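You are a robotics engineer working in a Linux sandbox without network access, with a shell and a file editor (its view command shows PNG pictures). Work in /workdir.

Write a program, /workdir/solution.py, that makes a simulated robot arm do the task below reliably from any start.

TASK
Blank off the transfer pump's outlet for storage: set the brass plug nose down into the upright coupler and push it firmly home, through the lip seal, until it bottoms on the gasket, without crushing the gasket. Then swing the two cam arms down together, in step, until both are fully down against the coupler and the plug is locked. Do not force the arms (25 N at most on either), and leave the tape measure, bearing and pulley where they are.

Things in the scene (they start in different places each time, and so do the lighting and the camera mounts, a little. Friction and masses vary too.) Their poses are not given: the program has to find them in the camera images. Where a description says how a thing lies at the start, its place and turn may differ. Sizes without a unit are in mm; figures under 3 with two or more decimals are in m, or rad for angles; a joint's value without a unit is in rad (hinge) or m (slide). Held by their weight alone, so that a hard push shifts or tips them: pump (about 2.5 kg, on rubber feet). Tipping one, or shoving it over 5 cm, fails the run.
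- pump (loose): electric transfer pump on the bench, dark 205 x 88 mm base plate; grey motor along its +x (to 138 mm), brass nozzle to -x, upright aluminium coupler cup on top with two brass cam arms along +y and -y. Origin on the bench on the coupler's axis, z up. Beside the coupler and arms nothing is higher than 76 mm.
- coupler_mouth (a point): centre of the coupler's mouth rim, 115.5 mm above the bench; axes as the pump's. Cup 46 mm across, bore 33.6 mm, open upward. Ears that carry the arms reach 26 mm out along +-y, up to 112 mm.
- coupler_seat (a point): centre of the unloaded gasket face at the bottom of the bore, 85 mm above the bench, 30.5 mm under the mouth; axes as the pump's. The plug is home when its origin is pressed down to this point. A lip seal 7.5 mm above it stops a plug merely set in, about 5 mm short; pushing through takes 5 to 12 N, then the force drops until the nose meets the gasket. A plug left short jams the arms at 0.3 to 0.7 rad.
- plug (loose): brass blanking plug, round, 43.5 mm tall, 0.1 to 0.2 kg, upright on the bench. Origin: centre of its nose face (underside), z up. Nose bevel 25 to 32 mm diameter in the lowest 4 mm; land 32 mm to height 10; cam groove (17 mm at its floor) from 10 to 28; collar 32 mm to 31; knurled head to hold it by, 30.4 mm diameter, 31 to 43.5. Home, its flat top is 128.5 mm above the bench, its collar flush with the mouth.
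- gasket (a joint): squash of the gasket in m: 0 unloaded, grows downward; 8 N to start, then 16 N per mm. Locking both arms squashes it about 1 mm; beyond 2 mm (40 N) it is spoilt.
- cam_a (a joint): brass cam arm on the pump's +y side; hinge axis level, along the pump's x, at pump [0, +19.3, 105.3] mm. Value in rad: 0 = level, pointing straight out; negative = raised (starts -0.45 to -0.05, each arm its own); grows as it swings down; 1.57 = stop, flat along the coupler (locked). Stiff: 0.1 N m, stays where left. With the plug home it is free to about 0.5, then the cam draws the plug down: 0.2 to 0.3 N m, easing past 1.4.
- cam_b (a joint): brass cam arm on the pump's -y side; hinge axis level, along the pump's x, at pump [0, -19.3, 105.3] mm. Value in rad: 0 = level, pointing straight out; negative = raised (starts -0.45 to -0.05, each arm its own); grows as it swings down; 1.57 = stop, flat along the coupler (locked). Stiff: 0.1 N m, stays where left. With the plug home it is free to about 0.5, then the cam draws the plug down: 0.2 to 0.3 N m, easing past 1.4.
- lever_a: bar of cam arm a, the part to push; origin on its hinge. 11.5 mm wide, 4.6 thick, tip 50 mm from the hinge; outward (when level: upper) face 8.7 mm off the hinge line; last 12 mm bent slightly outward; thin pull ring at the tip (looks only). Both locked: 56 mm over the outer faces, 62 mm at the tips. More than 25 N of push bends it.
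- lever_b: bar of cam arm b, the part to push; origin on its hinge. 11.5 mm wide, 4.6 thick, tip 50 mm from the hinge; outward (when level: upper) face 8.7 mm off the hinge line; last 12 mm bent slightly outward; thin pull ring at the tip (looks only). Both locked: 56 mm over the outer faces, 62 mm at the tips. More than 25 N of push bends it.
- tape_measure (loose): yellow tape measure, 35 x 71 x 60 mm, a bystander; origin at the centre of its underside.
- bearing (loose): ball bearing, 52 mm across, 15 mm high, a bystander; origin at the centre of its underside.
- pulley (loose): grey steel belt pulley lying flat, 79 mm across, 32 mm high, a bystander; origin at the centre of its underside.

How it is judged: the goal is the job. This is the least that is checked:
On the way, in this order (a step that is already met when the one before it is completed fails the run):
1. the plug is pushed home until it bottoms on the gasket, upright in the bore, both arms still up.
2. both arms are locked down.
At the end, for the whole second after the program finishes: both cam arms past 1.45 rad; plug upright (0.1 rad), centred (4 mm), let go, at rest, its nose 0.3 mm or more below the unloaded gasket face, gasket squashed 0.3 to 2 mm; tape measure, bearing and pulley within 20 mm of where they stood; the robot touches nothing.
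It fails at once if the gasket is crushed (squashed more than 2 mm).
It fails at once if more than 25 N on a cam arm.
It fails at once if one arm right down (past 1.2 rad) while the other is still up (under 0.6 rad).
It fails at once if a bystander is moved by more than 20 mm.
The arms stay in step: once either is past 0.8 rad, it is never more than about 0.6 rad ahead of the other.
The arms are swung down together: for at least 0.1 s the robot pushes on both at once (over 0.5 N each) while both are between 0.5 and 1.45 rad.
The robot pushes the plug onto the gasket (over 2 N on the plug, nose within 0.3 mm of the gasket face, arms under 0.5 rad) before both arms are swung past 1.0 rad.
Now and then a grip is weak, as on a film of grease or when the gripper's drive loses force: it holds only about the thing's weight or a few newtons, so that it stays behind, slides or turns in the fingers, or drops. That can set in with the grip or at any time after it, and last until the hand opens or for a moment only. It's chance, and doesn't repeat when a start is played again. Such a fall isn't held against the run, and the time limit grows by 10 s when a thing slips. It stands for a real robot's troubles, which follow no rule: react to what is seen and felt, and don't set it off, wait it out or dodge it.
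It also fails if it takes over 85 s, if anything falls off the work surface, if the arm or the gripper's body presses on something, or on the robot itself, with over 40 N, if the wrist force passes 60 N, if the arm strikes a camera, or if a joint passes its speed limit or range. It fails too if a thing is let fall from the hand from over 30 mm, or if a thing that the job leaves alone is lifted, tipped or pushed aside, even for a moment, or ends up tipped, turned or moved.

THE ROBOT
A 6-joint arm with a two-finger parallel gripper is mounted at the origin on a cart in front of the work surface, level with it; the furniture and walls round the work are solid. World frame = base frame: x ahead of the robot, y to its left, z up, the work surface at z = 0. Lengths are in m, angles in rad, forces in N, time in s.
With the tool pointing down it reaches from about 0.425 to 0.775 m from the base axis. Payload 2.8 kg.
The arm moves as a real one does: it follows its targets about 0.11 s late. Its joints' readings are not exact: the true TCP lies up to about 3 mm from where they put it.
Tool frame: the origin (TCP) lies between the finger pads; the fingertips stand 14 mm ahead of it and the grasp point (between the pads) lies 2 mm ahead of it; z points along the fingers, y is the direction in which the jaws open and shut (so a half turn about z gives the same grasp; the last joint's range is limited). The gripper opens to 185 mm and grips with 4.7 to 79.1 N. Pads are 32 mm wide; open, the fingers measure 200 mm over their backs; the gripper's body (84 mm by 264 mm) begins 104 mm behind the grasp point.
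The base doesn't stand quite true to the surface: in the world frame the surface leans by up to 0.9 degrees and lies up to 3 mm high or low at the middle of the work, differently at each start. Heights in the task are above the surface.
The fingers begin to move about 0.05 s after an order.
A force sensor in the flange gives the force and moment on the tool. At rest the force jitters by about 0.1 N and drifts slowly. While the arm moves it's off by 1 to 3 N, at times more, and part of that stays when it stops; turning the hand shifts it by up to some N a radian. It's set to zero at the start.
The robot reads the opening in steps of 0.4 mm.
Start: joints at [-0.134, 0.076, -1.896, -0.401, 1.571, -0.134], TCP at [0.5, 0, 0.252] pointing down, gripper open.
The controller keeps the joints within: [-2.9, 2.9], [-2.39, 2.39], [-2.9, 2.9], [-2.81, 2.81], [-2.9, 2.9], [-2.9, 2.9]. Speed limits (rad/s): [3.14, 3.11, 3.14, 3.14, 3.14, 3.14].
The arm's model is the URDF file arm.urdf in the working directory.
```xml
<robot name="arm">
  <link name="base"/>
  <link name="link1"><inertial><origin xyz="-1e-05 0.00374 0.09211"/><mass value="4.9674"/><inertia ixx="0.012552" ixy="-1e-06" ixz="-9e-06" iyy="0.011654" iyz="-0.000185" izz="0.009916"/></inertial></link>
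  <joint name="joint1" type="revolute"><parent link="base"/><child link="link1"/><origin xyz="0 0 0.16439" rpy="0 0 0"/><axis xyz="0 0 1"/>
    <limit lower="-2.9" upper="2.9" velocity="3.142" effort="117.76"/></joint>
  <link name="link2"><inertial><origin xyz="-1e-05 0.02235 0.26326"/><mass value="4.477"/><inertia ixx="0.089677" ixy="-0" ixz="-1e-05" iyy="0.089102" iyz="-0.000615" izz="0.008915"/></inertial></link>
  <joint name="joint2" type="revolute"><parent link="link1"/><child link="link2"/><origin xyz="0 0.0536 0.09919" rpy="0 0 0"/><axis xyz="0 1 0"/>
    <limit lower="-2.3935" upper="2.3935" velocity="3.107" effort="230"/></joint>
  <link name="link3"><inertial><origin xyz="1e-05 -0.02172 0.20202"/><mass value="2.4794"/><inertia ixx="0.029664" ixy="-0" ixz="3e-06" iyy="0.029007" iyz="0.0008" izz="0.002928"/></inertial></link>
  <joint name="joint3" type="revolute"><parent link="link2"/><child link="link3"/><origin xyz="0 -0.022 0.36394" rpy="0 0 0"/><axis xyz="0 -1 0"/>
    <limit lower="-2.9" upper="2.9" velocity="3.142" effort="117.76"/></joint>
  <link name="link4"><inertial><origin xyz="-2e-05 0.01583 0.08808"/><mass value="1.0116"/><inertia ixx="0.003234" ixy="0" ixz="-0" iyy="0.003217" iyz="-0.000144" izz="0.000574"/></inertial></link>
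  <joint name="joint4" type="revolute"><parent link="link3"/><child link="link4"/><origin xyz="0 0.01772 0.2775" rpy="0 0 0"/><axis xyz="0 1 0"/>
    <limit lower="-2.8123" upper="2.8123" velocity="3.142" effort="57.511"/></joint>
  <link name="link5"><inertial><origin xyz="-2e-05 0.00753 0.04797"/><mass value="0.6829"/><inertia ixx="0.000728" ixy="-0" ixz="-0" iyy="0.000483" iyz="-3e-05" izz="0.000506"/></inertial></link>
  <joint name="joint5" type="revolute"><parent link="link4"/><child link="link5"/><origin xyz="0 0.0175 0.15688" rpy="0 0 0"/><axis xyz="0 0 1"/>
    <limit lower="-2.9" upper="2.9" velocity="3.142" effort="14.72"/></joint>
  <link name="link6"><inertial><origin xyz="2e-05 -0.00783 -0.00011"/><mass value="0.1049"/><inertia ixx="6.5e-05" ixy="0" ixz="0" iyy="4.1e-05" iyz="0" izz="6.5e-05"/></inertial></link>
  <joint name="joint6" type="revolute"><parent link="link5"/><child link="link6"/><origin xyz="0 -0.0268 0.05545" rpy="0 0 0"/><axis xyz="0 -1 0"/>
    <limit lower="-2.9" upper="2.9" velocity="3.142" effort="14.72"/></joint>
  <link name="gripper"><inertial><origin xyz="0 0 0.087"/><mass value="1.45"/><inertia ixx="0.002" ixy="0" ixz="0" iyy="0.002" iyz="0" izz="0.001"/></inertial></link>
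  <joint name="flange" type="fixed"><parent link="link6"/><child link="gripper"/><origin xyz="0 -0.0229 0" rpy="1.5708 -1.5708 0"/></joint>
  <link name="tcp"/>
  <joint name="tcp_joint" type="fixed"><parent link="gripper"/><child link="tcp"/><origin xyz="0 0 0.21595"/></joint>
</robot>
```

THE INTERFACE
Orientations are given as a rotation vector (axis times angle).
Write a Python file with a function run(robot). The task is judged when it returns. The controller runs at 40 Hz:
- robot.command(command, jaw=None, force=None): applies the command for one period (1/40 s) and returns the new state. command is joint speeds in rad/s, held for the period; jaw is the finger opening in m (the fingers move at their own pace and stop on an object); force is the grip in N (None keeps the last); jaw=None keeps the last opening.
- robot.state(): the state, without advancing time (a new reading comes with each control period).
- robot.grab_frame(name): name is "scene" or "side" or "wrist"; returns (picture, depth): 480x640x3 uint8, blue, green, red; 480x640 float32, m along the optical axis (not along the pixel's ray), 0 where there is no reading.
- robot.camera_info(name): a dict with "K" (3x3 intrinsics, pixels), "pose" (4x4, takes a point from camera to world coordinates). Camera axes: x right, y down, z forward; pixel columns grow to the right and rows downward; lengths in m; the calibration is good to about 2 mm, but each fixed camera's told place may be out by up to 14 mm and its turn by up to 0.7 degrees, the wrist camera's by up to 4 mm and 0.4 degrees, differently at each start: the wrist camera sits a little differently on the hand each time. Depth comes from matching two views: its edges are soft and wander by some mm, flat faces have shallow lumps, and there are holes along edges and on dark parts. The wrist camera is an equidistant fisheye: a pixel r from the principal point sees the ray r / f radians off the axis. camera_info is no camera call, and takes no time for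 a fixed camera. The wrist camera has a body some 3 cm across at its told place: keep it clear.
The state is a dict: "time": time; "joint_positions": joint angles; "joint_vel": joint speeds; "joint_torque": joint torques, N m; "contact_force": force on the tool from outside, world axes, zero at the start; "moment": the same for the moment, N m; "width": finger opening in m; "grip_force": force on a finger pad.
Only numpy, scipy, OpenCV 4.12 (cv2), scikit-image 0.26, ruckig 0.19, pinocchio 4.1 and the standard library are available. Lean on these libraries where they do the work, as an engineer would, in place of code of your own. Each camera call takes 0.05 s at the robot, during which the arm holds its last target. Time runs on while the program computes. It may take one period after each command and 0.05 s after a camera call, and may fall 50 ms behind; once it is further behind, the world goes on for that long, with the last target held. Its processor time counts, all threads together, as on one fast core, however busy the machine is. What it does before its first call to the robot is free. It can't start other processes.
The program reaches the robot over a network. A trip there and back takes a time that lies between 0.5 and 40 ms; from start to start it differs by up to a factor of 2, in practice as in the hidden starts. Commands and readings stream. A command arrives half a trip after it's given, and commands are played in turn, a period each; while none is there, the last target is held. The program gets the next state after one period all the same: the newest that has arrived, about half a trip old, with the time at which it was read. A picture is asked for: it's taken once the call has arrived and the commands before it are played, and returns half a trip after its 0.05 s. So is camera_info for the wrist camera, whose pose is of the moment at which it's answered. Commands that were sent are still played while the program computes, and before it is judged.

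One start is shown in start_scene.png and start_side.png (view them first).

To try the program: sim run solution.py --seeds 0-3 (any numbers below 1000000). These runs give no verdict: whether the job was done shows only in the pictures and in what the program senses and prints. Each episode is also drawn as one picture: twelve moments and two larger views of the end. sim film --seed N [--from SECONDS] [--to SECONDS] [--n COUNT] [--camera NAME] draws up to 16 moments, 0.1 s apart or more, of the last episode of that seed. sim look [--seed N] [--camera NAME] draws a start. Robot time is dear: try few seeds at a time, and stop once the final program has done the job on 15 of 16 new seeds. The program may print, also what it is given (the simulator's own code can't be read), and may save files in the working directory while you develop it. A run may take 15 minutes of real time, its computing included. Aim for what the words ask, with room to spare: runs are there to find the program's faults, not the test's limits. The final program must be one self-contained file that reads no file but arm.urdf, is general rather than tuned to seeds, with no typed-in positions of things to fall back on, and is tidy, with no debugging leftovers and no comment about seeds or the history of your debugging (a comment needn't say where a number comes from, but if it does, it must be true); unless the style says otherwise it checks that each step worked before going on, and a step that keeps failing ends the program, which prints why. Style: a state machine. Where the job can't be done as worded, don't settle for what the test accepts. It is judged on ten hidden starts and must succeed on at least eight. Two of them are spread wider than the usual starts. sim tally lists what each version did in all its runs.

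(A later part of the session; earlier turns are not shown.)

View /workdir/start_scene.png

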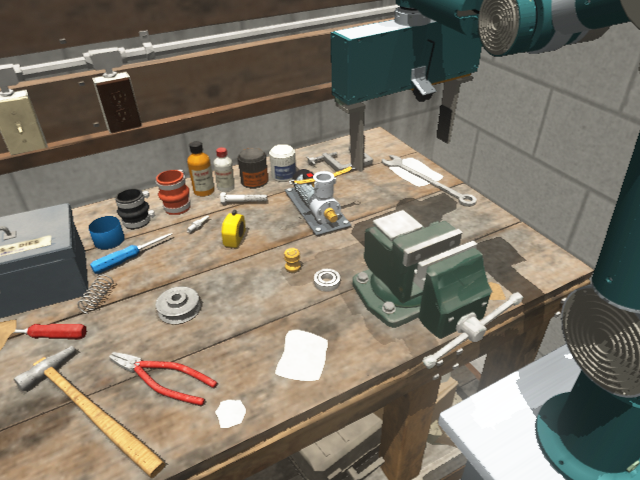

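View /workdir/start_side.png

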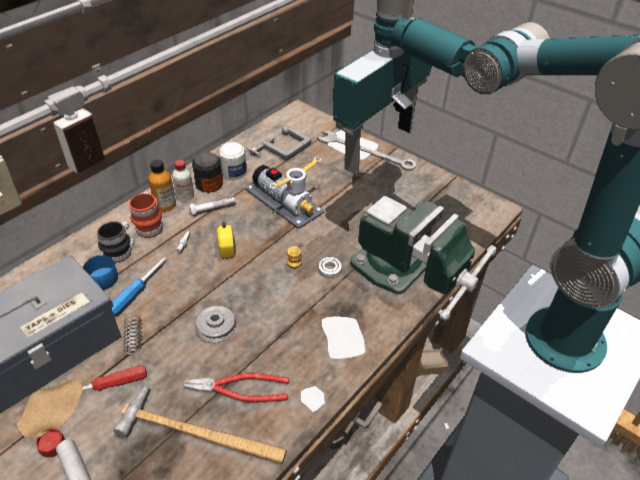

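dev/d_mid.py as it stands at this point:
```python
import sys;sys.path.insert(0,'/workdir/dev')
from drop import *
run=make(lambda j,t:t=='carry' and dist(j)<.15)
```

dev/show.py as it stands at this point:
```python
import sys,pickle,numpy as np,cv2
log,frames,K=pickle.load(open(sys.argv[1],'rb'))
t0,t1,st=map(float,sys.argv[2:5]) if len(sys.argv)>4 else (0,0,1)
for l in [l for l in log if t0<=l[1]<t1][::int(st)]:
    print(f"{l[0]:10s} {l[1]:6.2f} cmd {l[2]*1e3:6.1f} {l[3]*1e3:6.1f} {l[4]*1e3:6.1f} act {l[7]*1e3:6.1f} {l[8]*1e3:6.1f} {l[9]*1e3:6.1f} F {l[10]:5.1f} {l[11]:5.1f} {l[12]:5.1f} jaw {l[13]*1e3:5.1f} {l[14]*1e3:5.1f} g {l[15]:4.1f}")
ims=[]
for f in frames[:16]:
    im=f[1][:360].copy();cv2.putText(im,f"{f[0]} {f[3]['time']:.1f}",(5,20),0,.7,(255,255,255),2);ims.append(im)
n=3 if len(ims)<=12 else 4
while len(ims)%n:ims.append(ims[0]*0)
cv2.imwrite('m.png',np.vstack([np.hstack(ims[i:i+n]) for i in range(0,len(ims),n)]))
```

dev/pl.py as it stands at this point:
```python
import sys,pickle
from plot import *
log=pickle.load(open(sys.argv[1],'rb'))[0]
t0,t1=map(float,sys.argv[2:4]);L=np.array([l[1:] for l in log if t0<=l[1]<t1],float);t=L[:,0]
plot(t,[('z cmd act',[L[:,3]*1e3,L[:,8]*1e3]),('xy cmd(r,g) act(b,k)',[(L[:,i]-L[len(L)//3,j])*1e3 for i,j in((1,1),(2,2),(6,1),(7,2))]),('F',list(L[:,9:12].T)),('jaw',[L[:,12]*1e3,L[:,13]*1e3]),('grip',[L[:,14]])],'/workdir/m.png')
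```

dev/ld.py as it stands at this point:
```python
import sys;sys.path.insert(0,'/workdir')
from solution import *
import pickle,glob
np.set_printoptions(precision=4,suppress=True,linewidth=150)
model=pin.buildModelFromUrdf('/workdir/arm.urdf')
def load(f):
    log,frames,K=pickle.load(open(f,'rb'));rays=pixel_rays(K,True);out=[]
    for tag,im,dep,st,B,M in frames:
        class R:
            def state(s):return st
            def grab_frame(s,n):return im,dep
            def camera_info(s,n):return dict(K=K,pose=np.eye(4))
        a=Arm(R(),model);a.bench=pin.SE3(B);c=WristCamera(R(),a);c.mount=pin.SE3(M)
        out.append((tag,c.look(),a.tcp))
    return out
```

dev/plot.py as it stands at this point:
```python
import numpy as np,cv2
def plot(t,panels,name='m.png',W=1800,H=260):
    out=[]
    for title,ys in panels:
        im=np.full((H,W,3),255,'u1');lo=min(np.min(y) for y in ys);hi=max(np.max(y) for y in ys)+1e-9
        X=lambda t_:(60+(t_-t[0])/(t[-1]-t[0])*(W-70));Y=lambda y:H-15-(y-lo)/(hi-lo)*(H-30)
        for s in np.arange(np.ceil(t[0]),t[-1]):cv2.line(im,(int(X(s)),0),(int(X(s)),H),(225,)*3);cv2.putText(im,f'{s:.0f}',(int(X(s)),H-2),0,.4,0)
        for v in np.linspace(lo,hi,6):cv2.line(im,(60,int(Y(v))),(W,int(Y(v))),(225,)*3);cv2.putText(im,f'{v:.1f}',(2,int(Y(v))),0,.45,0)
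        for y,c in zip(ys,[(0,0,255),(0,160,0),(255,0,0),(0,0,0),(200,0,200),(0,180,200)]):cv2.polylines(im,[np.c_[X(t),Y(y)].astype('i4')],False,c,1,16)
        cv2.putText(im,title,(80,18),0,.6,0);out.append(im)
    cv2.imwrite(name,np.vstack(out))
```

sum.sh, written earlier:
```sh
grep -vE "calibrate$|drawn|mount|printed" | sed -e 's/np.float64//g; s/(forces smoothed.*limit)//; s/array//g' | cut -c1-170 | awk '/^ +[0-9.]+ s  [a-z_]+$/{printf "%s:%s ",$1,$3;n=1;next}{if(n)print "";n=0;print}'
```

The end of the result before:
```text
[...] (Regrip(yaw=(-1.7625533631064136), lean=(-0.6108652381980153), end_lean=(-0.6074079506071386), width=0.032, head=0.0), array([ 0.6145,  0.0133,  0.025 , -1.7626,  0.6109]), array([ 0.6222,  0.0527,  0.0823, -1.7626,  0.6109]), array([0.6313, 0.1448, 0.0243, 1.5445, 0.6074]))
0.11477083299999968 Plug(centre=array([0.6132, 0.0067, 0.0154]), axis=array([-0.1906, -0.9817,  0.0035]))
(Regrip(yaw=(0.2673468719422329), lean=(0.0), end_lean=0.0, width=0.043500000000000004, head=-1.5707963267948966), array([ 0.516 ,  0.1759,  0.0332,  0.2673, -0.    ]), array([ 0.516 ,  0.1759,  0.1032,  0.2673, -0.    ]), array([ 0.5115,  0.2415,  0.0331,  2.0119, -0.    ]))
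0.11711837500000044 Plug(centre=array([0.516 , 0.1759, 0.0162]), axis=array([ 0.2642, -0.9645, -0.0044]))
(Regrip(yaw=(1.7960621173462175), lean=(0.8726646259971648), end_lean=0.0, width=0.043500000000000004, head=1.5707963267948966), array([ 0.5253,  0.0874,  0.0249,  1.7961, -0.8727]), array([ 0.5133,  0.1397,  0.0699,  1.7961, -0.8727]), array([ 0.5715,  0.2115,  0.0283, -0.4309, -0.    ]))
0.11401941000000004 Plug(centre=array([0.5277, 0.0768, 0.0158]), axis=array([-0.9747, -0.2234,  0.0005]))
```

```bash
cd /workdir; sim run dev/d_mid.py --seeds 13,16,17 | sh dev/sum.sh
```

```text
seed 13: ran (76.76 s, 1.78 s of it while the program computed)
  peaks : {'wrist_N': 21.22, 'joint_speed': 0.78}
0.1:survey 0.6:locate_coupler 2.2:inspect_plug 4.4:grasp 6.6:lift 
           see_held_plug (([-0.0003,  0.0002,  0.0057]), ([-0.01  ,  0.014 , -0.9999]))
7.3:carry 
    ** FORCED at 9.75 [0.5533 0.2411 0.1959 1.3707 0.    ]
             failed: the plug is not in the fingers
11.2:retreat 12.5:search 13.2:stand_up 
    fallen Plug(centre=([0.5379, 0.1773, 0.0164]), axis=([ 0.0151, -0.9998, -0.0099])) 0.0005135884161908569
15.6:move_plug 
    plan Regrip(yaw=(-1.5557256699378221), lean=(-0.8726646259971648), end_lean=(-0.8825621361871456), width=0.032, head=0.0) [ 0.5377  0.1897  0.0268 -1.5557  0.8727] [ 
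26.4:search 28.6:stand_up 
    fallen Plug(centre=([0.5186, 0.467 , 0.0173]), axis=([ 0.6347, -0.7726, -0.0157])) 0.0004655080430334618
30.8:move_plug 
    plan Regrip(yaw=(-0.8830236660840091), lean=(0.7853981633974483), end_lean=(-0.8011349999645949), width=0.032, head=None) [ 0.5244  0.46    0.0264 -0.883  -0.7854] [ 
40.9:search 43.1:locate_coupler 45.4:inspect_plug 47.5:grasp 49.6:lift 
           see_held_plug (([-0.0006,  0.0001,  0.0057]), ([-0.0024,  0.0123, -0.9999]))
50.3:carry 
           see_held_plug (([-0.0006,  0.0001,  0.0056]), ([-0.0027,  0.0099, -0.9999]))
54.0:insert 
    depth 0.0314 True [-6.5     0.0087 21.8024] 50.13032153248787
64.5:check_seat 
           plug_proud 0.0143
66.0:swing 73.0:unhand 74.5:check_lock 
           plug_proud 0.0125
    spread 0.0325
    The plug is home and both cam arms are locked.
    /workdir/dev/r_16071147.pkl
seed 16: ran (83.33 s, 1.7 s of it while the program computed)
  peaks : {'wrist_N': 24.62, 'joint_speed': 0.78}
0.1:survey 0.7:locate_coupler 2.3:inspect_plug 4.3:grasp 6.4:lift 
           see_held_plug (([ 0.0001, -0.    ,  0.005 ]), ([ 0.003 ,  0.0018, -1.    ]))
7.2:carry 
    ** FORCED at 9.1583 [0.6304 0.0812 0.1869 1.4429 0.    ]
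             failed: the plug is not in the fingers
10.3:retreat 11.6:search 12.2:stand_up 
    fallen Plug(centre=([0.6107, 0.0144, 0.016 ]), axis=([-0.3914, -0.9202,  0.0096])) 0.00040584241990852745
14.7:move_plug 
    plan Regrip(yaw=(-1.9729157521772827), lean=(-0.6108652381980153), end_lean=(-0.6012676781470101), width=0.032, head=0.0) [ 0.6133  0.0205  0.0256 -1.9729  0.6109] [0
28.1:search 29.2:stand_up 
    fallen Plug(centre=([0.6336, 0.1517, 0.0161]), axis=([ 0.0566,  0.9984, -0.0066])) 0.00042949731084395803
31.4:move_plug 
    plan Regrip(yaw=(1.5141904111194182), lean=(0.7853981633974483), end_lean=(-0.7919926298805553), width=0.032, head=None) [ 0.6341  0.1608  0.0252  1.5142 -0.7854] [ 0
40.9:search 43.8:locate_coupler 45.9:inspect_plug 47.7:grasp 49.8:lift 
           see_held_plug (([ 0.   , -0.   ,  0.005]), ([ 0.0015,  0.0047, -1.    ]))
50.5:carry 
           see_held_plug (([0.0001, 0.    , 0.005 ]), ([ 0.0011,  0.0095, -1.    ]))
53.3:insert 
    depth 0.033 False [-6.8497  0.7762 13.0079] 34.07489239180134
62.3:check_seat 
           plug_proud 0.014
63.9:press_home 
    short 0.0002913124363445041 [-7.8934  2.5432 23.2494]
71.5:check_seat 
           plug_proud 0.0136
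72.5:swing 79.4:unhand 80.9:check_lock 
           plug_proud 0.0126
    spread 0.03275
    The plug is home and both cam arms are locked.
    /workdir/dev/r_16093428.pkl
seed 17: ran (74.41 s, 1.69 s of it while the program computed)
  peaks : {'wrist_N': 22.74, 'joint_speed': 0.75}
0.1:survey 0.7:locate_coupler 2.3:inspect_plug 4.3:grasp 6.4:lift 
           see_held_plug (([0.    , 0.    , 0.0051]), ([ 0.0059, -0.0031, -1.    ]))
7.2:carry 
    ** FORCED at 9.225 [0.5784 0.0693 0.1974 1.4561 0.    ]
             failed: the plug is not in the fingers
10.6:retreat 11.9:search 12.8:stand_up 
    fallen Plug(centre=([0.6407, 0.03  , 0.0155]), axis=([ 0.7538, -0.6571, -0.0082])) 0.00043335675364405263
15.1:move_plug 
    plan Regrip(yaw=(-0.7169865621531071), lean=(-0.17453292519943295), end_lean=(-0.18272379697176744), width=0.032, head=0.0) [ 0.6399  0.0307  0.0214 -0.717   0.1745] 
27.0:search 27.7:stand_up 
    fallen Plug(centre=([0.6328, 0.1198, 0.0156]), axis=([ 0.3246,  0.9458, -0.0089])) 0.0004462226934879721
30.1:move_plug 
    plan Regrip(yaw=(1.240239358704268), lean=(0.7853981633974483), end_lean=(-0.7943469685195068), width=0.032, head=None) [ 0.6358  0.1284  0.0247  1.2402 -0.7854] [ 0.
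39.6:search 42.7:locate_coupler 44.6:inspect_plug 46.4:grasp 48.5:lift 
           see_held_plug (([0.0002, 0.    , 0.0052]), ([ 0.0084, -0.0026, -1.    ]))
49.2:carry 
           see_held_plug (([0.0002, 0.    , 0.0051]), ([ 0.0051, -0.0018, -1.    ]))
52.2:insert 
    depth 0.031 True [-7.7399  2.0051 23.2212] 50.078027844429016
62.0:check_seat 
           plug_proud 0.0143
63.5:swing 70.5:unhand 72.0:check_lock 
           plug_proud 0.0127
    spread 0.03275
    The plug is home and both cam arms are locked.
    /workdir/dev/r_16072724.pkl
3 run
```

View /workdir/dev/../pics/film_38_13.png

```bash
cd /workdir; ls -t pics | head -4; python dev/show.py dev/r_16093428.pkl 56.5 62 5 | cut -c11-; python dev/show.py dev/r_16071147.pkl 15.6 28.6 12 | cut -c11-;  python dev/show.py dev/r_16071147.pkl 60.5 64 4 | cut -c11-; python dev/pl.py dev/r_16093428.pkl 53 83
```

View /workdir/m.png

```text
The path /workdir/dev/../pics/film_38_13.png does not exist. Please provide a valid path.
```

```text
film_37_17.png
film_37_16.png
film_37_13.png
film_34_16.png
  56.51 cmd  638.6  -64.5  146.3 act  638.7  -64.4  147.8 F   0.1  -0.3   0.2 jaw   0.0  29.1 g 50.0
  56.63 cmd  638.6  -64.5  144.5 act  638.7  -64.4  145.9 F   0.2  -0.6   0.2 jaw   0.0  29.1 g 50.0
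  56.76 cmd  638.6  -64.5  143.4 act  638.7  -64.4  144.1 F   0.5  -0.5  -0.4 jaw   0.0  29.1 g 50.0
  56.88 cmd  638.6  -64.5  142.8 act  638.7  -64.4  143.2 F   0.3  -0.2  -0.3 jaw   0.0  29.5 g 35.7
  57.01 cmd  638.6  -64.5  142.2 act  638.8  -64.4  142.7 F   0.5  -0.4   0.3 jaw   0.0  29.5 g 34.1
  57.13 cmd  638.6  -64.5  141.7 act  638.8  -64.4  142.2 F   0.1  -0.2   0.1 jaw   0.0  29.5 g 34.1
  57.26 cmd  638.6  -64.5  141.1 act  638.8  -64.4  141.6 F  -0.0  -0.6  -0.1 jaw   0.0  29.5 g 34.1
  57.38 cmd  638.6  -64.5  140.5 act  638.8  -64.4  141.0 F   0.2  -0.6   0.1 jaw   0.0  29.5 g 34.1
  57.51 cmd  638.6  -64.5  140.0 act  638.8  -64.4  140.5 F  -0.1  -0.1   0.3 jaw   0.0  29.5 g 34.1
  57.63 cmd  638.6  -64.5  139.4 act  638.8  -64.4  139.9 F  -0.2  -0.2   0.3 jaw   0.0  29.5 g 34.1
  57.76 cmd  638.6  -64.5  138.8 act  638.8  -64.4  139.5 F  -1.8  -0.1   2.2 jaw   0.0  29.5 g 34.1
  57.88 cmd  638.6  -64.5  138.3 act  638.9  -64.4  139.1 F  -2.0   0.2   3.3 jaw   0.0  29.5 g 34.1
  58.01 cmd  638.6  -64.5  137.7 act  638.9  -64.4  138.6 F  -2.8  -0.0   4.1 jaw   0.0  29.5 g 34.1
  58.13 cmd  638.6  -64.5  137.2 act  638.9  -64.4  138.0 F  -2.4  -0.5   5.0 jaw   0.0  29.5 g 34.1
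  58.26 cmd  638.6  -64.5  136.6 act  639.0  -64.4  137.5 F  -2.1  -0.4   5.8 jaw   0.0  29.5 g 34.1
  58.38 cmd  638.6  -64.5  136.1 act  639.1  -64.5  137.1 F  -1.1  -0.6   6.4 jaw   0.0  29.5 g 34.1
  58.51 cmd  638.6  -64.5  135.6 act  639.0  -64.5  136.4 F  -1.0  -0.8   6.2 jaw   0.0  29.5 g 34.1
  58.63 cmd  638.6  -64.5  135.0 act  638.8  -64.5  135.7 F  -1.2  -0.4   6.3 jaw   0.0  29.5 g 34.1
  58.76 cmd  638.6  -64.5  134.5 act  638.7  -64.5  135.0 F  -1.3  -0.5   5.7 jaw   0.0  29.5 g 34.1
  58.88 cmd  638.6  -64.5  134.0 act  638.7  -64.4  134.4 F  -1.3  -0.4   5.9 jaw   0.0  29.5 g 34.1
  59.01 cmd  638.6  -64.5  133.5 act  638.6  -64.4  133.8 F  -1.3  -0.5   5.0 jaw   0.0  29.5 g 34.1
  59.13 cmd  638.6  -64.5  132.9 act  638.6  -64.4  133.2 F  -1.4  -0.3   4.5 jaw   0.0  29.5 g 34.1
  59.26 cmd  638.6  -64.5  132.4 act  638.6  -64.4  132.7 F  -1.2  -0.3   5.1 jaw   0.0  29.5 g 34.1
  59.38 cmd  638.6  -64.5  131.8 act  638.6  -64.4  132.2 F  -1.4  -0.5   4.7 jaw   0.0  29.5 g 34.1
  59.51 cmd  638.6  -64.5  131.2 act  638.6  -64.4  131.6 F  -1.7  -0.3   4.8 jaw   0.0  29.5 g 34.1
  59.63 cmd  638.6  -64.5  130.7 act  638.7  -64.4  131.1 F  -1.9  -0.3   4.8 jaw   0.0  29.5 g 34.1
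  59.76 cmd  638.5  -64.5  130.2 act  638.8  -64.4  131.0 F  -4.9   0.5   9.2 jaw   0.0  29.5 g 34.3
  59.88 cmd  638.5  -64.5  129.9 act  639.0  -64.5  130.9 F  -6.6   0.7  12.4 jaw   0.0  29.5 g 34.3
  60.01 cmd  638.5  -64.5  129.9 act  639.0  -64.5  130.9 F  -6.8   0.8  13.0 jaw   0.0  29.8 g 34.1
  60.13 cmd  638.8  -64.5  131.1 act  639.0  -64.5  130.9 F  -7.0   0.8  13.1 jaw   0.0  29.8 g 34.1
  60.26 cmd  638.5  -64.4  131.3 act  639.0  -64.5  130.9 F  -7.0   0.8  13.0 jaw   0.0  29.8 g 34.1
  60.38 cmd  638.3  -64.4  131.6 act  639.0  -64.5  130.9 F  -7.0   0.5  13.0 jaw   0.0  29.8 g 34.1
  60.51 cmd  638.0  -64.4  131.8 act  639.0  -64.5  130.9 F  -7.0   0.6  12.9 jaw   0.0  29.8 g 34.1
  60.63 cmd  637.7  -64.4  132.1 act  639.0  -64.5  130.9 F  -6.9   0.6  12.9 jaw   0.0  29.8 g 34.1
  60.76 cmd  637.4  -64.3  132.3 act  639.0  -64.5  130.9 F  -6.1   0.7  13.5 jaw   0.0  29.8 g 34.3
  60.88 cmd  637.3  -64.3  132.6 act  638.8  -64.4  131.0 F  -1.3  -0.5   9.0 jaw   0.0  29.5 g 33.7
  61.01 cmd  637.3  -64.3  132.7 act  638.8  -64.4  131.0 F   3.6  -0.9   4.7 jaw  62.0  31.6 g  1.9
  61.13 cmd  637.3  -64.3  132.7 act  637.9  -64.2  130.2 F   0.2  -0.7   0.5 jaw  62.0  51.5 g  0.0
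  61.26 cmd  637.3  -64.3  132.7 act  637.3  -64.1  130.6 F   0.3  -0.4   1.1 jaw  62.0  61.1 g  0.0
  61.38 cmd  637.3  -64.3  132.7 act  637.3  -64.1  131.7 F   0.0  -0.3   1.4 jaw  62.0  61.8 g  0.0
  61.51 cmd  637.3  -64.3  132.7 act  637.2  -64.1  132.1 F   0.3  -0.4   1.2 jaw  62.0  62.1 g  0.0
  61.63 cmd  637.3  -64.3  133.1 act  637.1  -64.1  132.3 F   0.2  -0.4   1.3 jaw  62.0  62.1 g  0.0
  61.76 cmd  637.3  -64.3  136.9 act  636.3  -63.9  132.5 F   0.5  -0.4   0.9 jaw  62.0  62.1 g  0.0
  61.88 cmd  637.3  -64.3  145.4 act  634.2  -63.5  135.3 F  -0.3  -0.3   0.5 jaw  62.0  62.1 g  0.0
  16.03 cmd  581.0  101.8  152.3 act  581.1  101.4  152.4 F   1.7  -1.9   0.3 jaw  44.0  47.9 g  0.0
  16.33 cmd  581.0  101.8  160.4 act  578.9  101.3  154.5 F   1.7  -2.0  -0.4 jaw  44.0  44.0 g  0.0
  16.63 cmd  577.6  112.5  160.4 act  581.5  107.6  161.9 F   2.6  -2.2   0.2 jaw  44.0  44.0 g  0.0
  16.93 cmd  568.7  141.3  160.4 act  575.0  130.3  163.1 F   2.0  -3.2   0.3 jaw  44.0  44.0 g  0.0
  17.23 cmd  559.6  170.3  160.4 act  565.3  159.0  163.9 F  -0.8  -0.8   0.1 jaw  44.0  44.0 g  0.0
  17.53 cmd  553.6  189.6  160.4 act  554.4  184.4  160.5 F  -1.4   0.8  -1.0 jaw  44.0  44.0 g  0.0
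  17.83 cmd  549.1  204.1  160.4 act  549.9  198.1  158.1 F  -1.2   1.7  -1.9 jaw  44.0  44.0 g  0.0
  18.13 cmd  544.6  218.7  160.4 act  545.2  212.7  157.6 F   0.7   2.4  -2.1 jaw  44.0  44.0 g  0.0
  18.43 cmd  540.2  232.9  160.4 act  541.7  228.0  162.0 F   2.0   3.5  -3.1 jaw  44.0  44.0 g  0.0
  18.73 cmd  537.0  243.1  160.4 act  539.3  240.1  163.0 F   2.6   3.4  -2.9 jaw  44.0  44.0 g  0.0
  19.03 cmd  536.9  243.3  139.4 act  539.2  243.7  158.2 F   3.0   3.0   0.1 jaw  44.0  44.0 g  0.0
  19.33 cmd  536.9  243.3   73.6 act  537.2  242.5   88.1 F   2.5   3.5  -3.0 jaw  44.0  44.0 g  0.0
  19.63 cmd  537.0  240.2   69.2 act  538.2  243.2   72.8 F   2.8   3.7  -1.9 jaw  44.0  44.0 g  0.0
  19.93 cmd  537.3  218.6   51.1 act  535.7  228.0   55.6 F   2.4   4.0  -2.5 jaw  44.0  44.0 g  0.0
  20.23 cmd  537.6  195.5   31.6 act  536.7  204.3   37.6 F   2.3   3.4  -2.0 jaw  44.0  44.0 g  0.0
  20.53 cmd  537.7  189.7   26.8 act  537.2  190.9   27.2 F   2.9   3.0  -2.7 jaw  44.0  44.0 g  0.0
  20.83 cmd  537.7  189.7   26.8 act  537.9  190.2   27.0 F   2.7   3.7  -2.8 jaw   0.0  44.0 g  0.0
  21.13 cmd  537.7  189.7   26.8 act  538.0  189.9   26.9 F   2.8   3.7  -2.3 jaw   0.0  30.5 g 50.0
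  21.43 cmd  537.7  189.7   30.7 act  537.5  189.5   27.2 F   2.5   3.3  -4.2 jaw   0.0  30.5 g 50.0
  21.73 cmd  537.5  203.1   42.0 act  535.6  190.2   32.5 F   2.5   1.8  -5.6 jaw   0.0  30.5 g 50.0
  22.03 cmd  537.0  239.6   72.6 act  537.7  227.4   64.6 F   3.0   4.1  -4.0 jaw   0.0  30.5 g 50.0
  22.33 cmd  536.5  246.2   75.6 act  537.6  241.7   76.9 F   3.1   2.8  -4.5 jaw   0.0  30.5 g 50.0
  22.63 cmd  528.1  313.3   71.9 act  533.8  287.9   75.8 F   2.6   1.9  -4.6 jaw   0.0  30.5 g 50.0
  22.93 cmd  516.8  403.3   66.8 act  520.9  378.6   70.3 F   0.6   2.3  -4.2 jaw   0.0  30.5 g 50.0
  23.23 cmd  508.0  473.1   63.0 act  507.8  460.0   62.8 F  -1.0   4.0  -4.8 jaw   0.0  30.5 g 50.0
  23.53 cmd  507.6  477.0   58.3 act  506.6  477.6   62.2 F   0.3   2.3  -3.8 jaw   0.0  30.5 g 50.0
  23.83 cmd  507.6  477.0   48.7 act  506.8  477.8   48.1 F  -0.1   2.5  -4.8 jaw   0.0  30.5 g 50.0
  24.13 cmd  507.6  477.0   46.1 act  507.4  478.0   48.6 F  -0.2  -0.1  -0.5 jaw   0.0  30.5 g 50.0
  24.43 cmd  507.6  477.0   35.7 act  508.1  477.6   39.5 F   0.5   0.2  -0.1 jaw   0.0  30.5 g 50.0
  24.73 cmd  507.6  477.0   30.9 act  507.9  477.3   32.0 F  -0.0   0.2  -0.2 jaw   0.0  30.5 g 50.0
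  25.03 cmd  507.6  477.0   28.8 act  508.0  477.4   30.0 F   0.0   0.5  -0.3 jaw   0.0  30.5 g 50.0
  25.33 cmd  507.6  477.0   27.1 act  508.1  477.2   28.3 F  -1.0   0.2   6.4 jaw   0.0  30.5 g 50.0
  25.63 cmd  508.1  477.2   28.3 act  508.0  477.2   28.1 F   0.5   0.0   2.6 jaw  44.0  43.7 g  0.0
  25.93 cmd  507.1  478.3   29.5 act  507.9  476.3   27.5 F   0.4   0.1   2.1 jaw  44.0  44.0 g  0.0
  26.23 cmd  489.3  497.9   51.3 act  496.9  487.2   39.7 F   0.9  -0.1   0.5 jaw  44.0  44.0 g  0.0
  26.53 cmd  484.8  502.8   56.9 act  486.0  501.3   55.1 F   0.5   0.1   1.2 jaw  48.0  46.2 g  0.0
  26.83 cmd  486.5  495.4   58.6 act  485.2  501.9   58.5 F  -0.4   0.9   1.4 jaw  48.0  47.9 g  0.0
  27.13 cmd  489.3  483.3   61.4 act  487.2  490.8   61.0 F  -1.1  -0.6   3.0 jaw  48.0  47.9 g  0.0
  27.43 cmd  492.8  468.6   64.8 act  490.0  477.9   62.5 F  -1.5  -0.9   2.8 jaw  48.0  47.9 g  0.0
  27.73 cmd  498.7  443.3   70.6 act  496.1  452.8   66.3 F  -0.4  -3.3   3.7 jaw  48.0  47.9 g  0.0
  28.03 cmd  504.5  418.4   76.4 act  501.8  425.4   72.7 F   2.0  -4.5   3.7 jaw  48.0  47.9 g  0.0
  28.33 cmd  506.5  410.1   78.3 act  507.2  411.1   78.3 F   2.0  -4.6   4.0 jaw  48.0  47.9 g  0.0
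  60.50 cmd  575.6   97.3  131.7 act  576.9   97.6  133.5 F  -6.8   0.1  16.0 jaw   0.0  29.1 g 50.1
  60.60 cmd  575.5   97.3  131.5 act  576.8   97.6  133.4 F  -7.3   0.1  17.2 jaw   0.0  29.1 g 50.1
  60.70 cmd  575.3   97.3  131.3 act  576.8   97.6  133.4 F  -6.8   0.2  17.4 jaw   0.0  29.1 g 50.1
  60.80 cmd  575.1   97.3  131.1 act  576.8   97.6  133.3 F  -6.7   0.0  18.1 jaw   0.0  29.1 g 50.1
  60.90 cmd  575.0   97.3  130.9 act  576.8   97.6  133.3 F  -6.7  -0.1  18.7 jaw   0.0  29.1 g 50.1
  61.00 cmd  574.9   97.3  130.8 act  576.8   97.6  133.3 F  -7.1  -0.2  19.6 jaw   0.0  29.1 g 50.1
  61.10 cmd  574.8   97.3  130.6 act  576.7   97.6  133.2 F  -6.5   0.2  19.3 jaw   0.0  29.1 g 50.1
  61.20 cmd  574.7   97.3  130.5 act  576.7   97.6  133.2 F  -7.0   0.4  20.3 jaw   0.0  29.1 g 50.1
  61.30 cmd  574.6   97.3  130.3 act  576.7   97.6  133.2 F  -6.8   0.2  20.7 jaw   0.0  29.1 g 50.1
  61.40 cmd  574.5   97.3  130.2 act  576.7   97.6  133.1 F  -6.7   0.3  20.5 jaw   0.0  29.1 g 50.1
  61.50 cmd  574.4   97.3  130.1 act  576.7   97.6  133.1 F  -6.9   0.4  21.3 jaw   0.0  29.1 g 50.1
  61.60 cmd  574.3   97.3  130.0 act  576.7   97.6  133.1 F  -7.3   0.4  22.0 jaw   0.0  29.1 g 50.1
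  61.70 cmd  574.2   97.3  129.9 act  576.7   97.6  133.0 F  -6.8   0.2  21.9 jaw   0.0  29.1 g 50.1
  61.80 cmd  574.2   97.3  129.9 act  576.7   97.6  133.0 F  -6.7  -0.0  22.1 jaw   0.0  29.1 g 50.1
  61.90 cmd  576.6   97.6  133.1 act  576.7   97.6  133.0 F  -7.0  -0.0  21.7 jaw   0.0  29.1 g 50.1
  62.00 cmd  576.6   97.6  133.3 act  576.7   97.6  133.2 F  -3.6   0.0  15.2 jaw   0.0  29.1 g 50.1
  62.10 cmd  576.6   97.6  133.5 act  576.6   97.5  133.2 F  -2.2   0.2  13.5 jaw   0.0  29.1 g 50.0
  62.20 cmd  576.6   97.6  133.7 act  576.6   97.5  133.2 F  -1.5   0.3  13.4 jaw   0.0  29.1 g 50.0
  62.30 cmd  576.6   97.6  133.9 act  576.6   97.5  133.2 F  -1.2   0.2  12.9 jaw   0.0  29.1 g 50.0
  62.40 cmd  576.6   97.6  134.1 act  576.6   97.5  133.3 F  -0.9   0.3  12.5 jaw   0.0  29.1 g 50.0
  62.50 cmd  576.6   97.6  134.3 act  576.6   97.5  133.3 F  -0.5   0.3  12.2 jaw   0.0  29.1 g 50.0
  62.60 cmd  576.6   97.6  134.5 act  576.6   97.5  133.3 F   0.1   0.1  11.8 jaw   0.0  29.1 g 50.0
  62.70 cmd  576.6   97.6  134.7 act  576.6   97.4  133.3 F   0.5   0.2  11.5 jaw   0.0  29.1 g 50.0
  62.80 cmd  576.6   97.6  134.9 act  576.6   97.4  133.3 F   0.7   0.3  11.3 jaw   0.0  29.1 g 50.0
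  62.90 cmd  576.6   97.6  135.1 act  576.6   97.4  133.3 F   0.9   0.4  11.2 jaw   0.0  29.1 g 50.0
  63.00 cmd  576.6   97.6  135.3 act  576.6   97.4  133.3 F   1.6   0.4  10.8 jaw   0.0  29.1 g 50.0
  63.10 cmd  576.6   97.6  135.5 act  576.6   97.4  133.3 F   1.6   0.1  10.5 jaw   0.0  29.1 g 50.0
  63.20 cmd  576.6   97.6  135.5 act  576.0   97.4  132.8 F  -0.3  -0.7   0.5 jaw  62.0  31.9 g  0.0
  63.30 cmd  576.6   97.6  135.5 act  575.0   97.3  132.0 F  -0.3  -0.3   2.0 jaw  62.0  47.9 g  0.0
  63.40 cmd  576.6   97.6  135.5 act  574.7   97.3  131.8 F  -0.3  -0.2   1.5 jaw  62.0  60.0 g  0.0
  63.50 cmd  576.6   97.6  135.5 act  575.4   97.3  132.8 F  -0.3  -0.2   1.6 jaw  62.0  61.8 g  0.0
  63.60 cmd  576.6   97.6  135.5 act  576.1   97.4  134.1 F  -0.3  -0.4   1.8 jaw  62.0  62.1 g  0.0
  63.70 cmd  576.6   97.6  135.5 act  576.5   97.4  134.9 F  -0.1  -0.4   1.8 jaw  62.0  62.1 g  0.0
  63.80 cmd  576.6   97.6  135.9 act  576.6   97.4  135.2 F   0.0  -0.1   1.8 jaw  62.0  62.1 g  0.0
  63.90 cmd  576.6   97.6  138.6 act  576.4   97.4  135.9 F  -0.3   0.2   1.3 jaw  62.0  62.1 g  0.0
```

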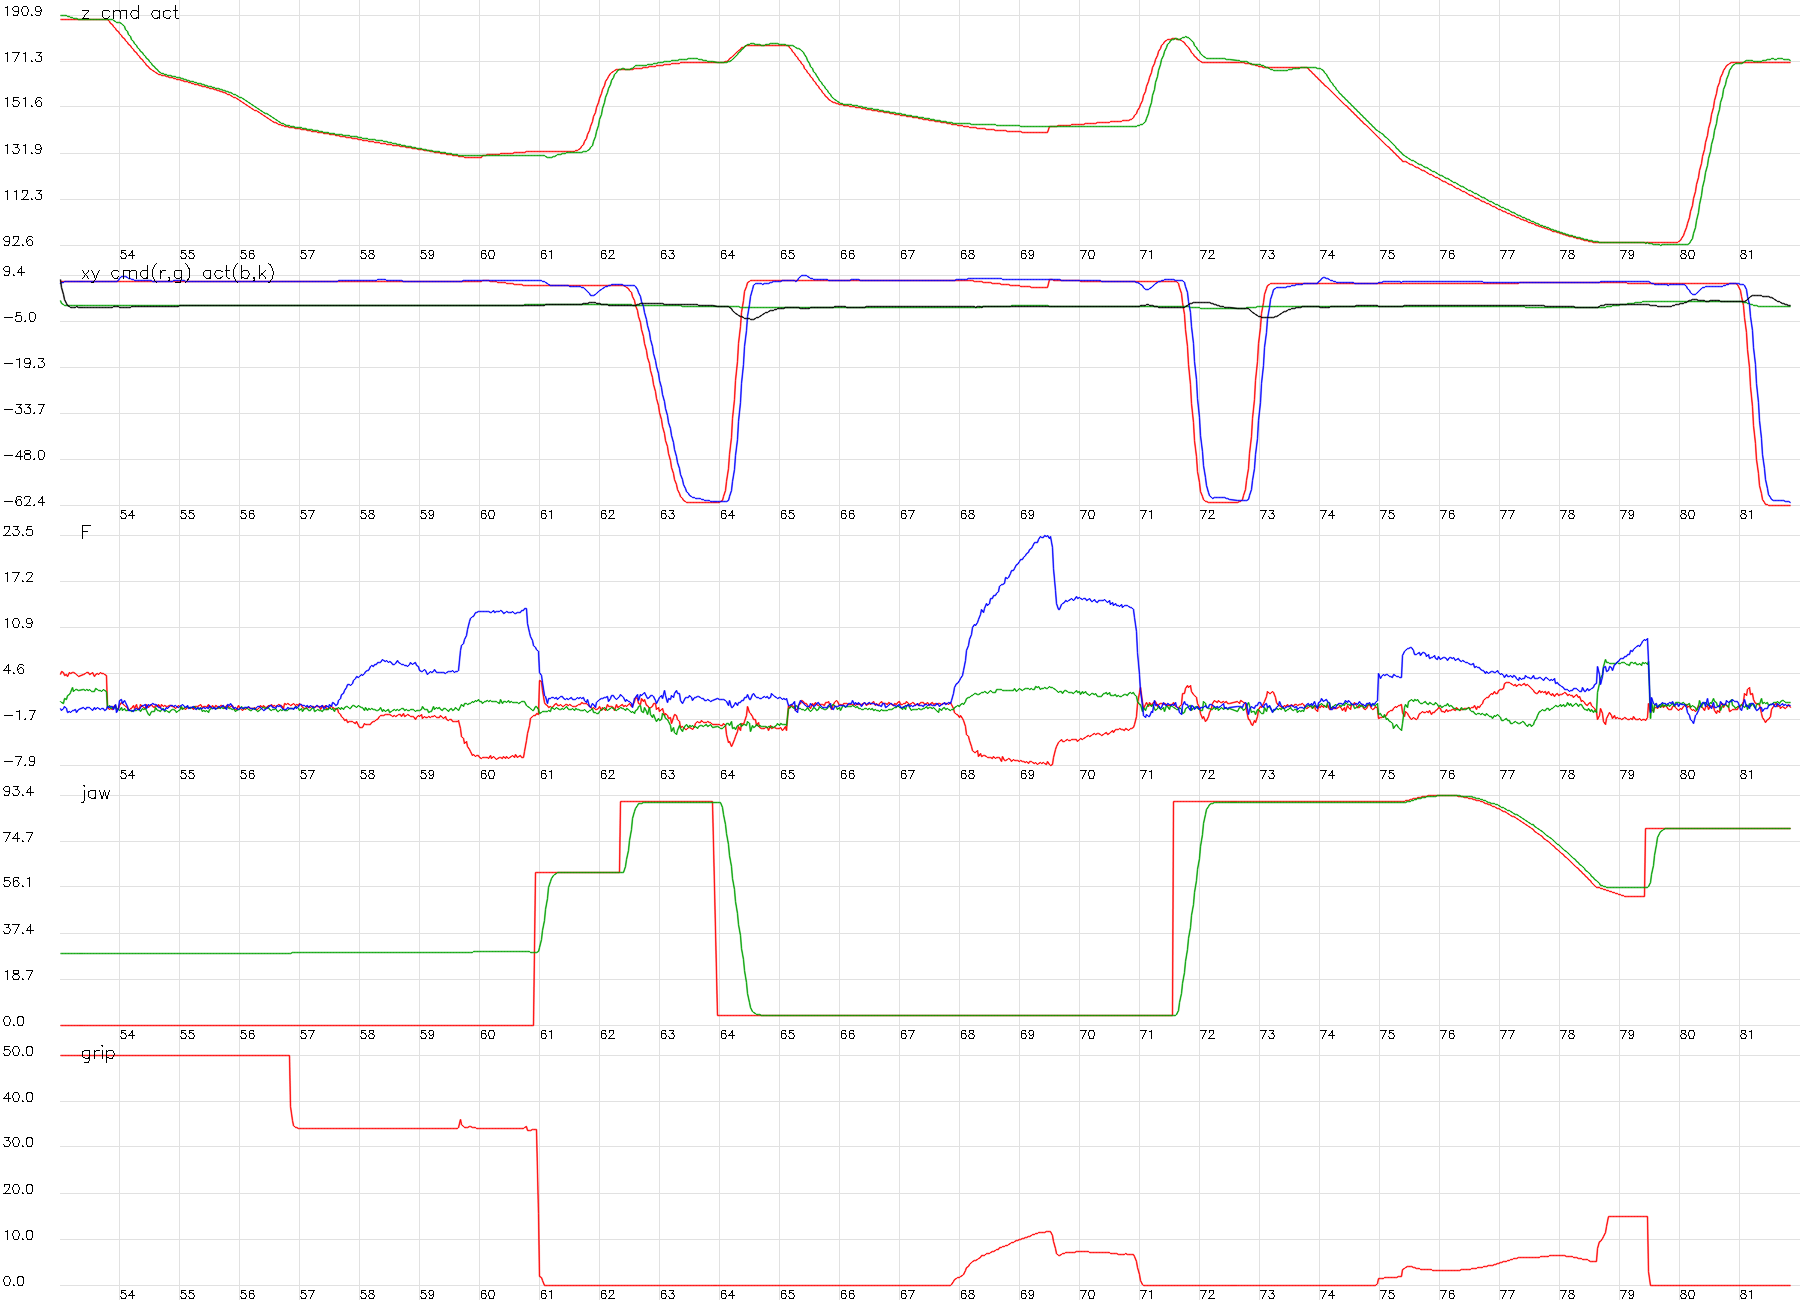

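View /workdir/pics/film_37_17.png

```bash
cd /workdir; cat > dev/o8.py <<'E'
from ld import *
from plot import plot
seen=set();P=[]
for f in sorted(glob.glob('/workdir/dev/r_*.pkl')):
    log,frames,K=pickle.load(open(f,'rb'));tag,im,dep,st,B,M=frames[0]
    key=tuple(frames[1][5][:3,3].round(3))
    if key in seen:continue
    seen.add(key)
    v=View(im,cv2.medianBlur(dep,3),K,pixel_rays(K,True),pin.SE3(M));grey=cv2.cvtColor(im,6);x,y,z=np.moveaxis(v.points,-1,0);along=PAD_END+np.arange(-10,10,.1)*MM;r=[]
    for side in(1,-1):
        out=side*y-st['width']/2;pad=(v.depth>0)&(abs(out)<.015)&(abs(x)<.009)&(z>-.03)&(z<0);face=np.median(out[pad])
        on=np.dstack(np.broadcast_arrays(np.linspace(-.009,.009,30)[:,None],side*(st['width']/2+face),along))
        pr=np.median(v.sample(grey,on,1),axis=0);g=ndimage.gaussian_filter1d(pr,8,order=1);r+=[(g.argmax()-100)/10,g.max(),pr[:20].mean(),g[:g.argmax()-35].max()];P.append(pr)
    print(np.round(r,2),(frames[1][5]-M)[:3,3]*1e3)
E
python dev/o8.py
```

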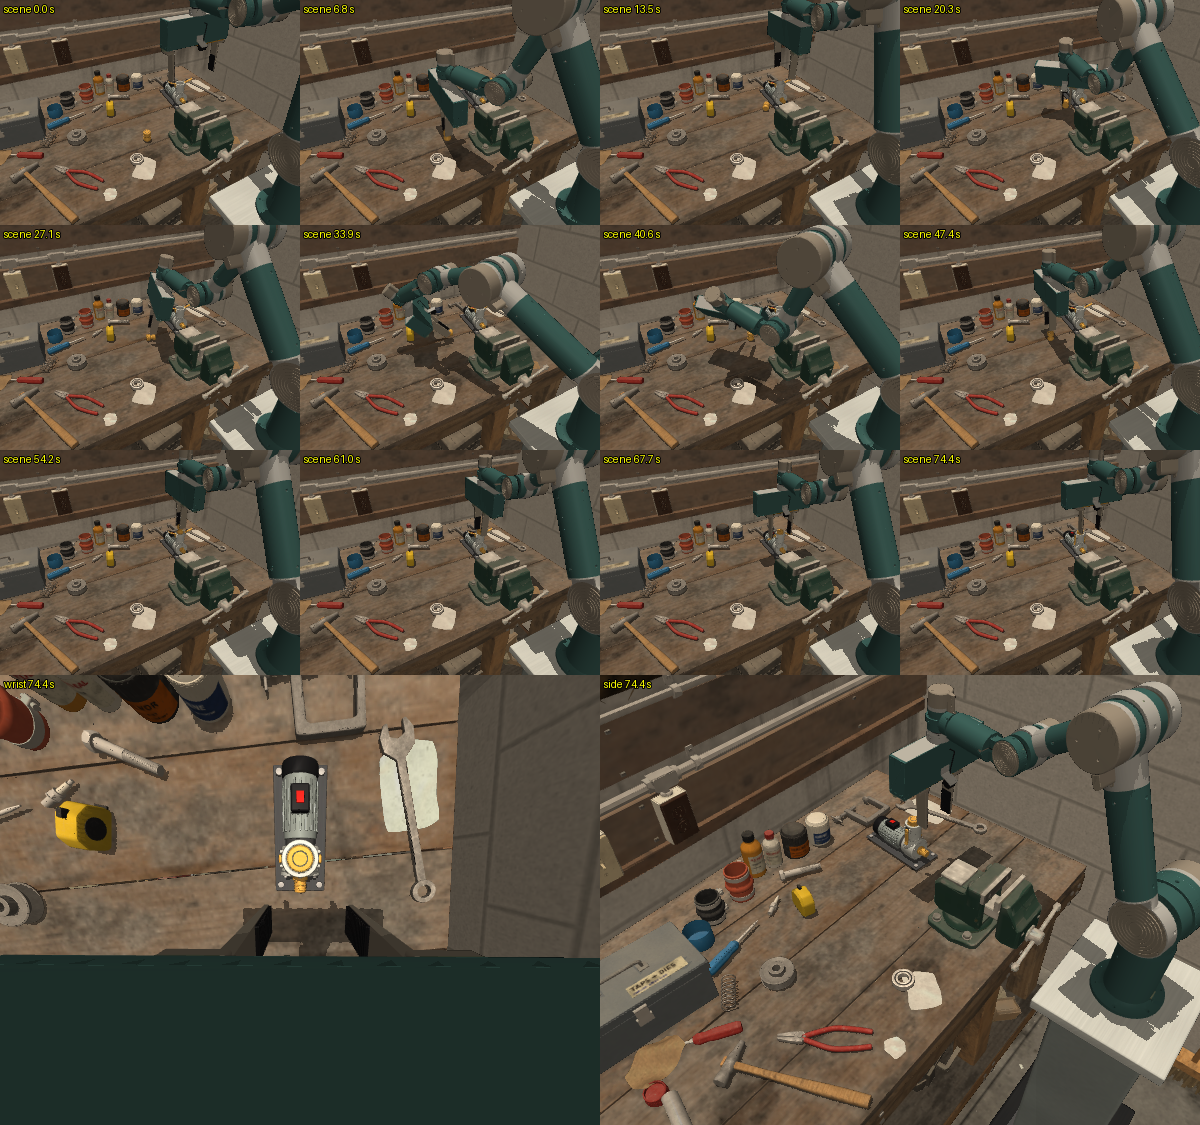

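```text
[-0.5   2.24 42.19  0.05 -1.6   1.11 16.66  0.1 ] [2.3616 3.2893 2.55  ]
[-0.2   2.93 14.69  0.1   0.    2.25 13.67  0.14] [ 3.7491 -0.1323  0.1   ]
[-2.7   3.24 19.55  0.08 -3.    2.45 20.05  0.25] [0.5668 0.7669 2.85  ]
[ 0.6   3.89 15.99  0.14  0.9   2.72 18.37  0.24] [-2.0215 -0.312  -0.75  ]
[ 2.1   2.96 32.44  0.15  1.8   2.35 26.23  0.21] [-0.2868  0.7726 -1.95  ]
[-2.5   2.84 12.58  0.12 -3.3   2.22 13.38  0.09] [ 1.2526 -0.5138  2.9   ]
[-2.6   3.68 13.51 -0.   -1.6   2.69 14.84  0.23] [2.0406 1.9257 2.1   ]
[-1.9   2.38 37.49  0.19 -1.9   1.59 42.42  0.14] [ 0.4889 -1.0638  1.9   ]
[-2.4   3.42 10.99  0.01 -1.1   2.54 11.22  0.19] [1.0454 1.8042 1.75  ]
[ 1.7   2.66 16.13  0.14  0.7   2.23 18.39  0.16] [ 2.8578  3.3136 -1.2   ]
[ 0.    2.53 21.47  0.19  1.2   2.07 17.17  0.11] [ 3.7758 -0.7586 -0.6   ]
[-4.3   3.37 15.22  0.1  -5.4   2.59 16.26  0.14] [-0.526   1.1136  4.85  ]
[-1.6   2.26 41.26  0.02 -2.9   1.88 35.35  0.06] [ 2.3204 -0.1461  2.25  ]
[-3.6   2.83 33.7   0.01 -2.    1.87 39.19  0.19] [ 0.6928 -1.3437  2.8   ]
[-3.6   2.82 33.67  0.02 -3.8   2.22 32.38  0.05] [0.3106 4.5606 3.7   ]
[-3.4   2.41 39.75 -0.   -3.1   1.73 28.79  0.13] [3.0303 1.267  3.25  ]
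[-4.1   3.06 16.68  0.06 -2.9   2.37 13.92  0.22] [-1.5279  1.2619  3.5   ]
```

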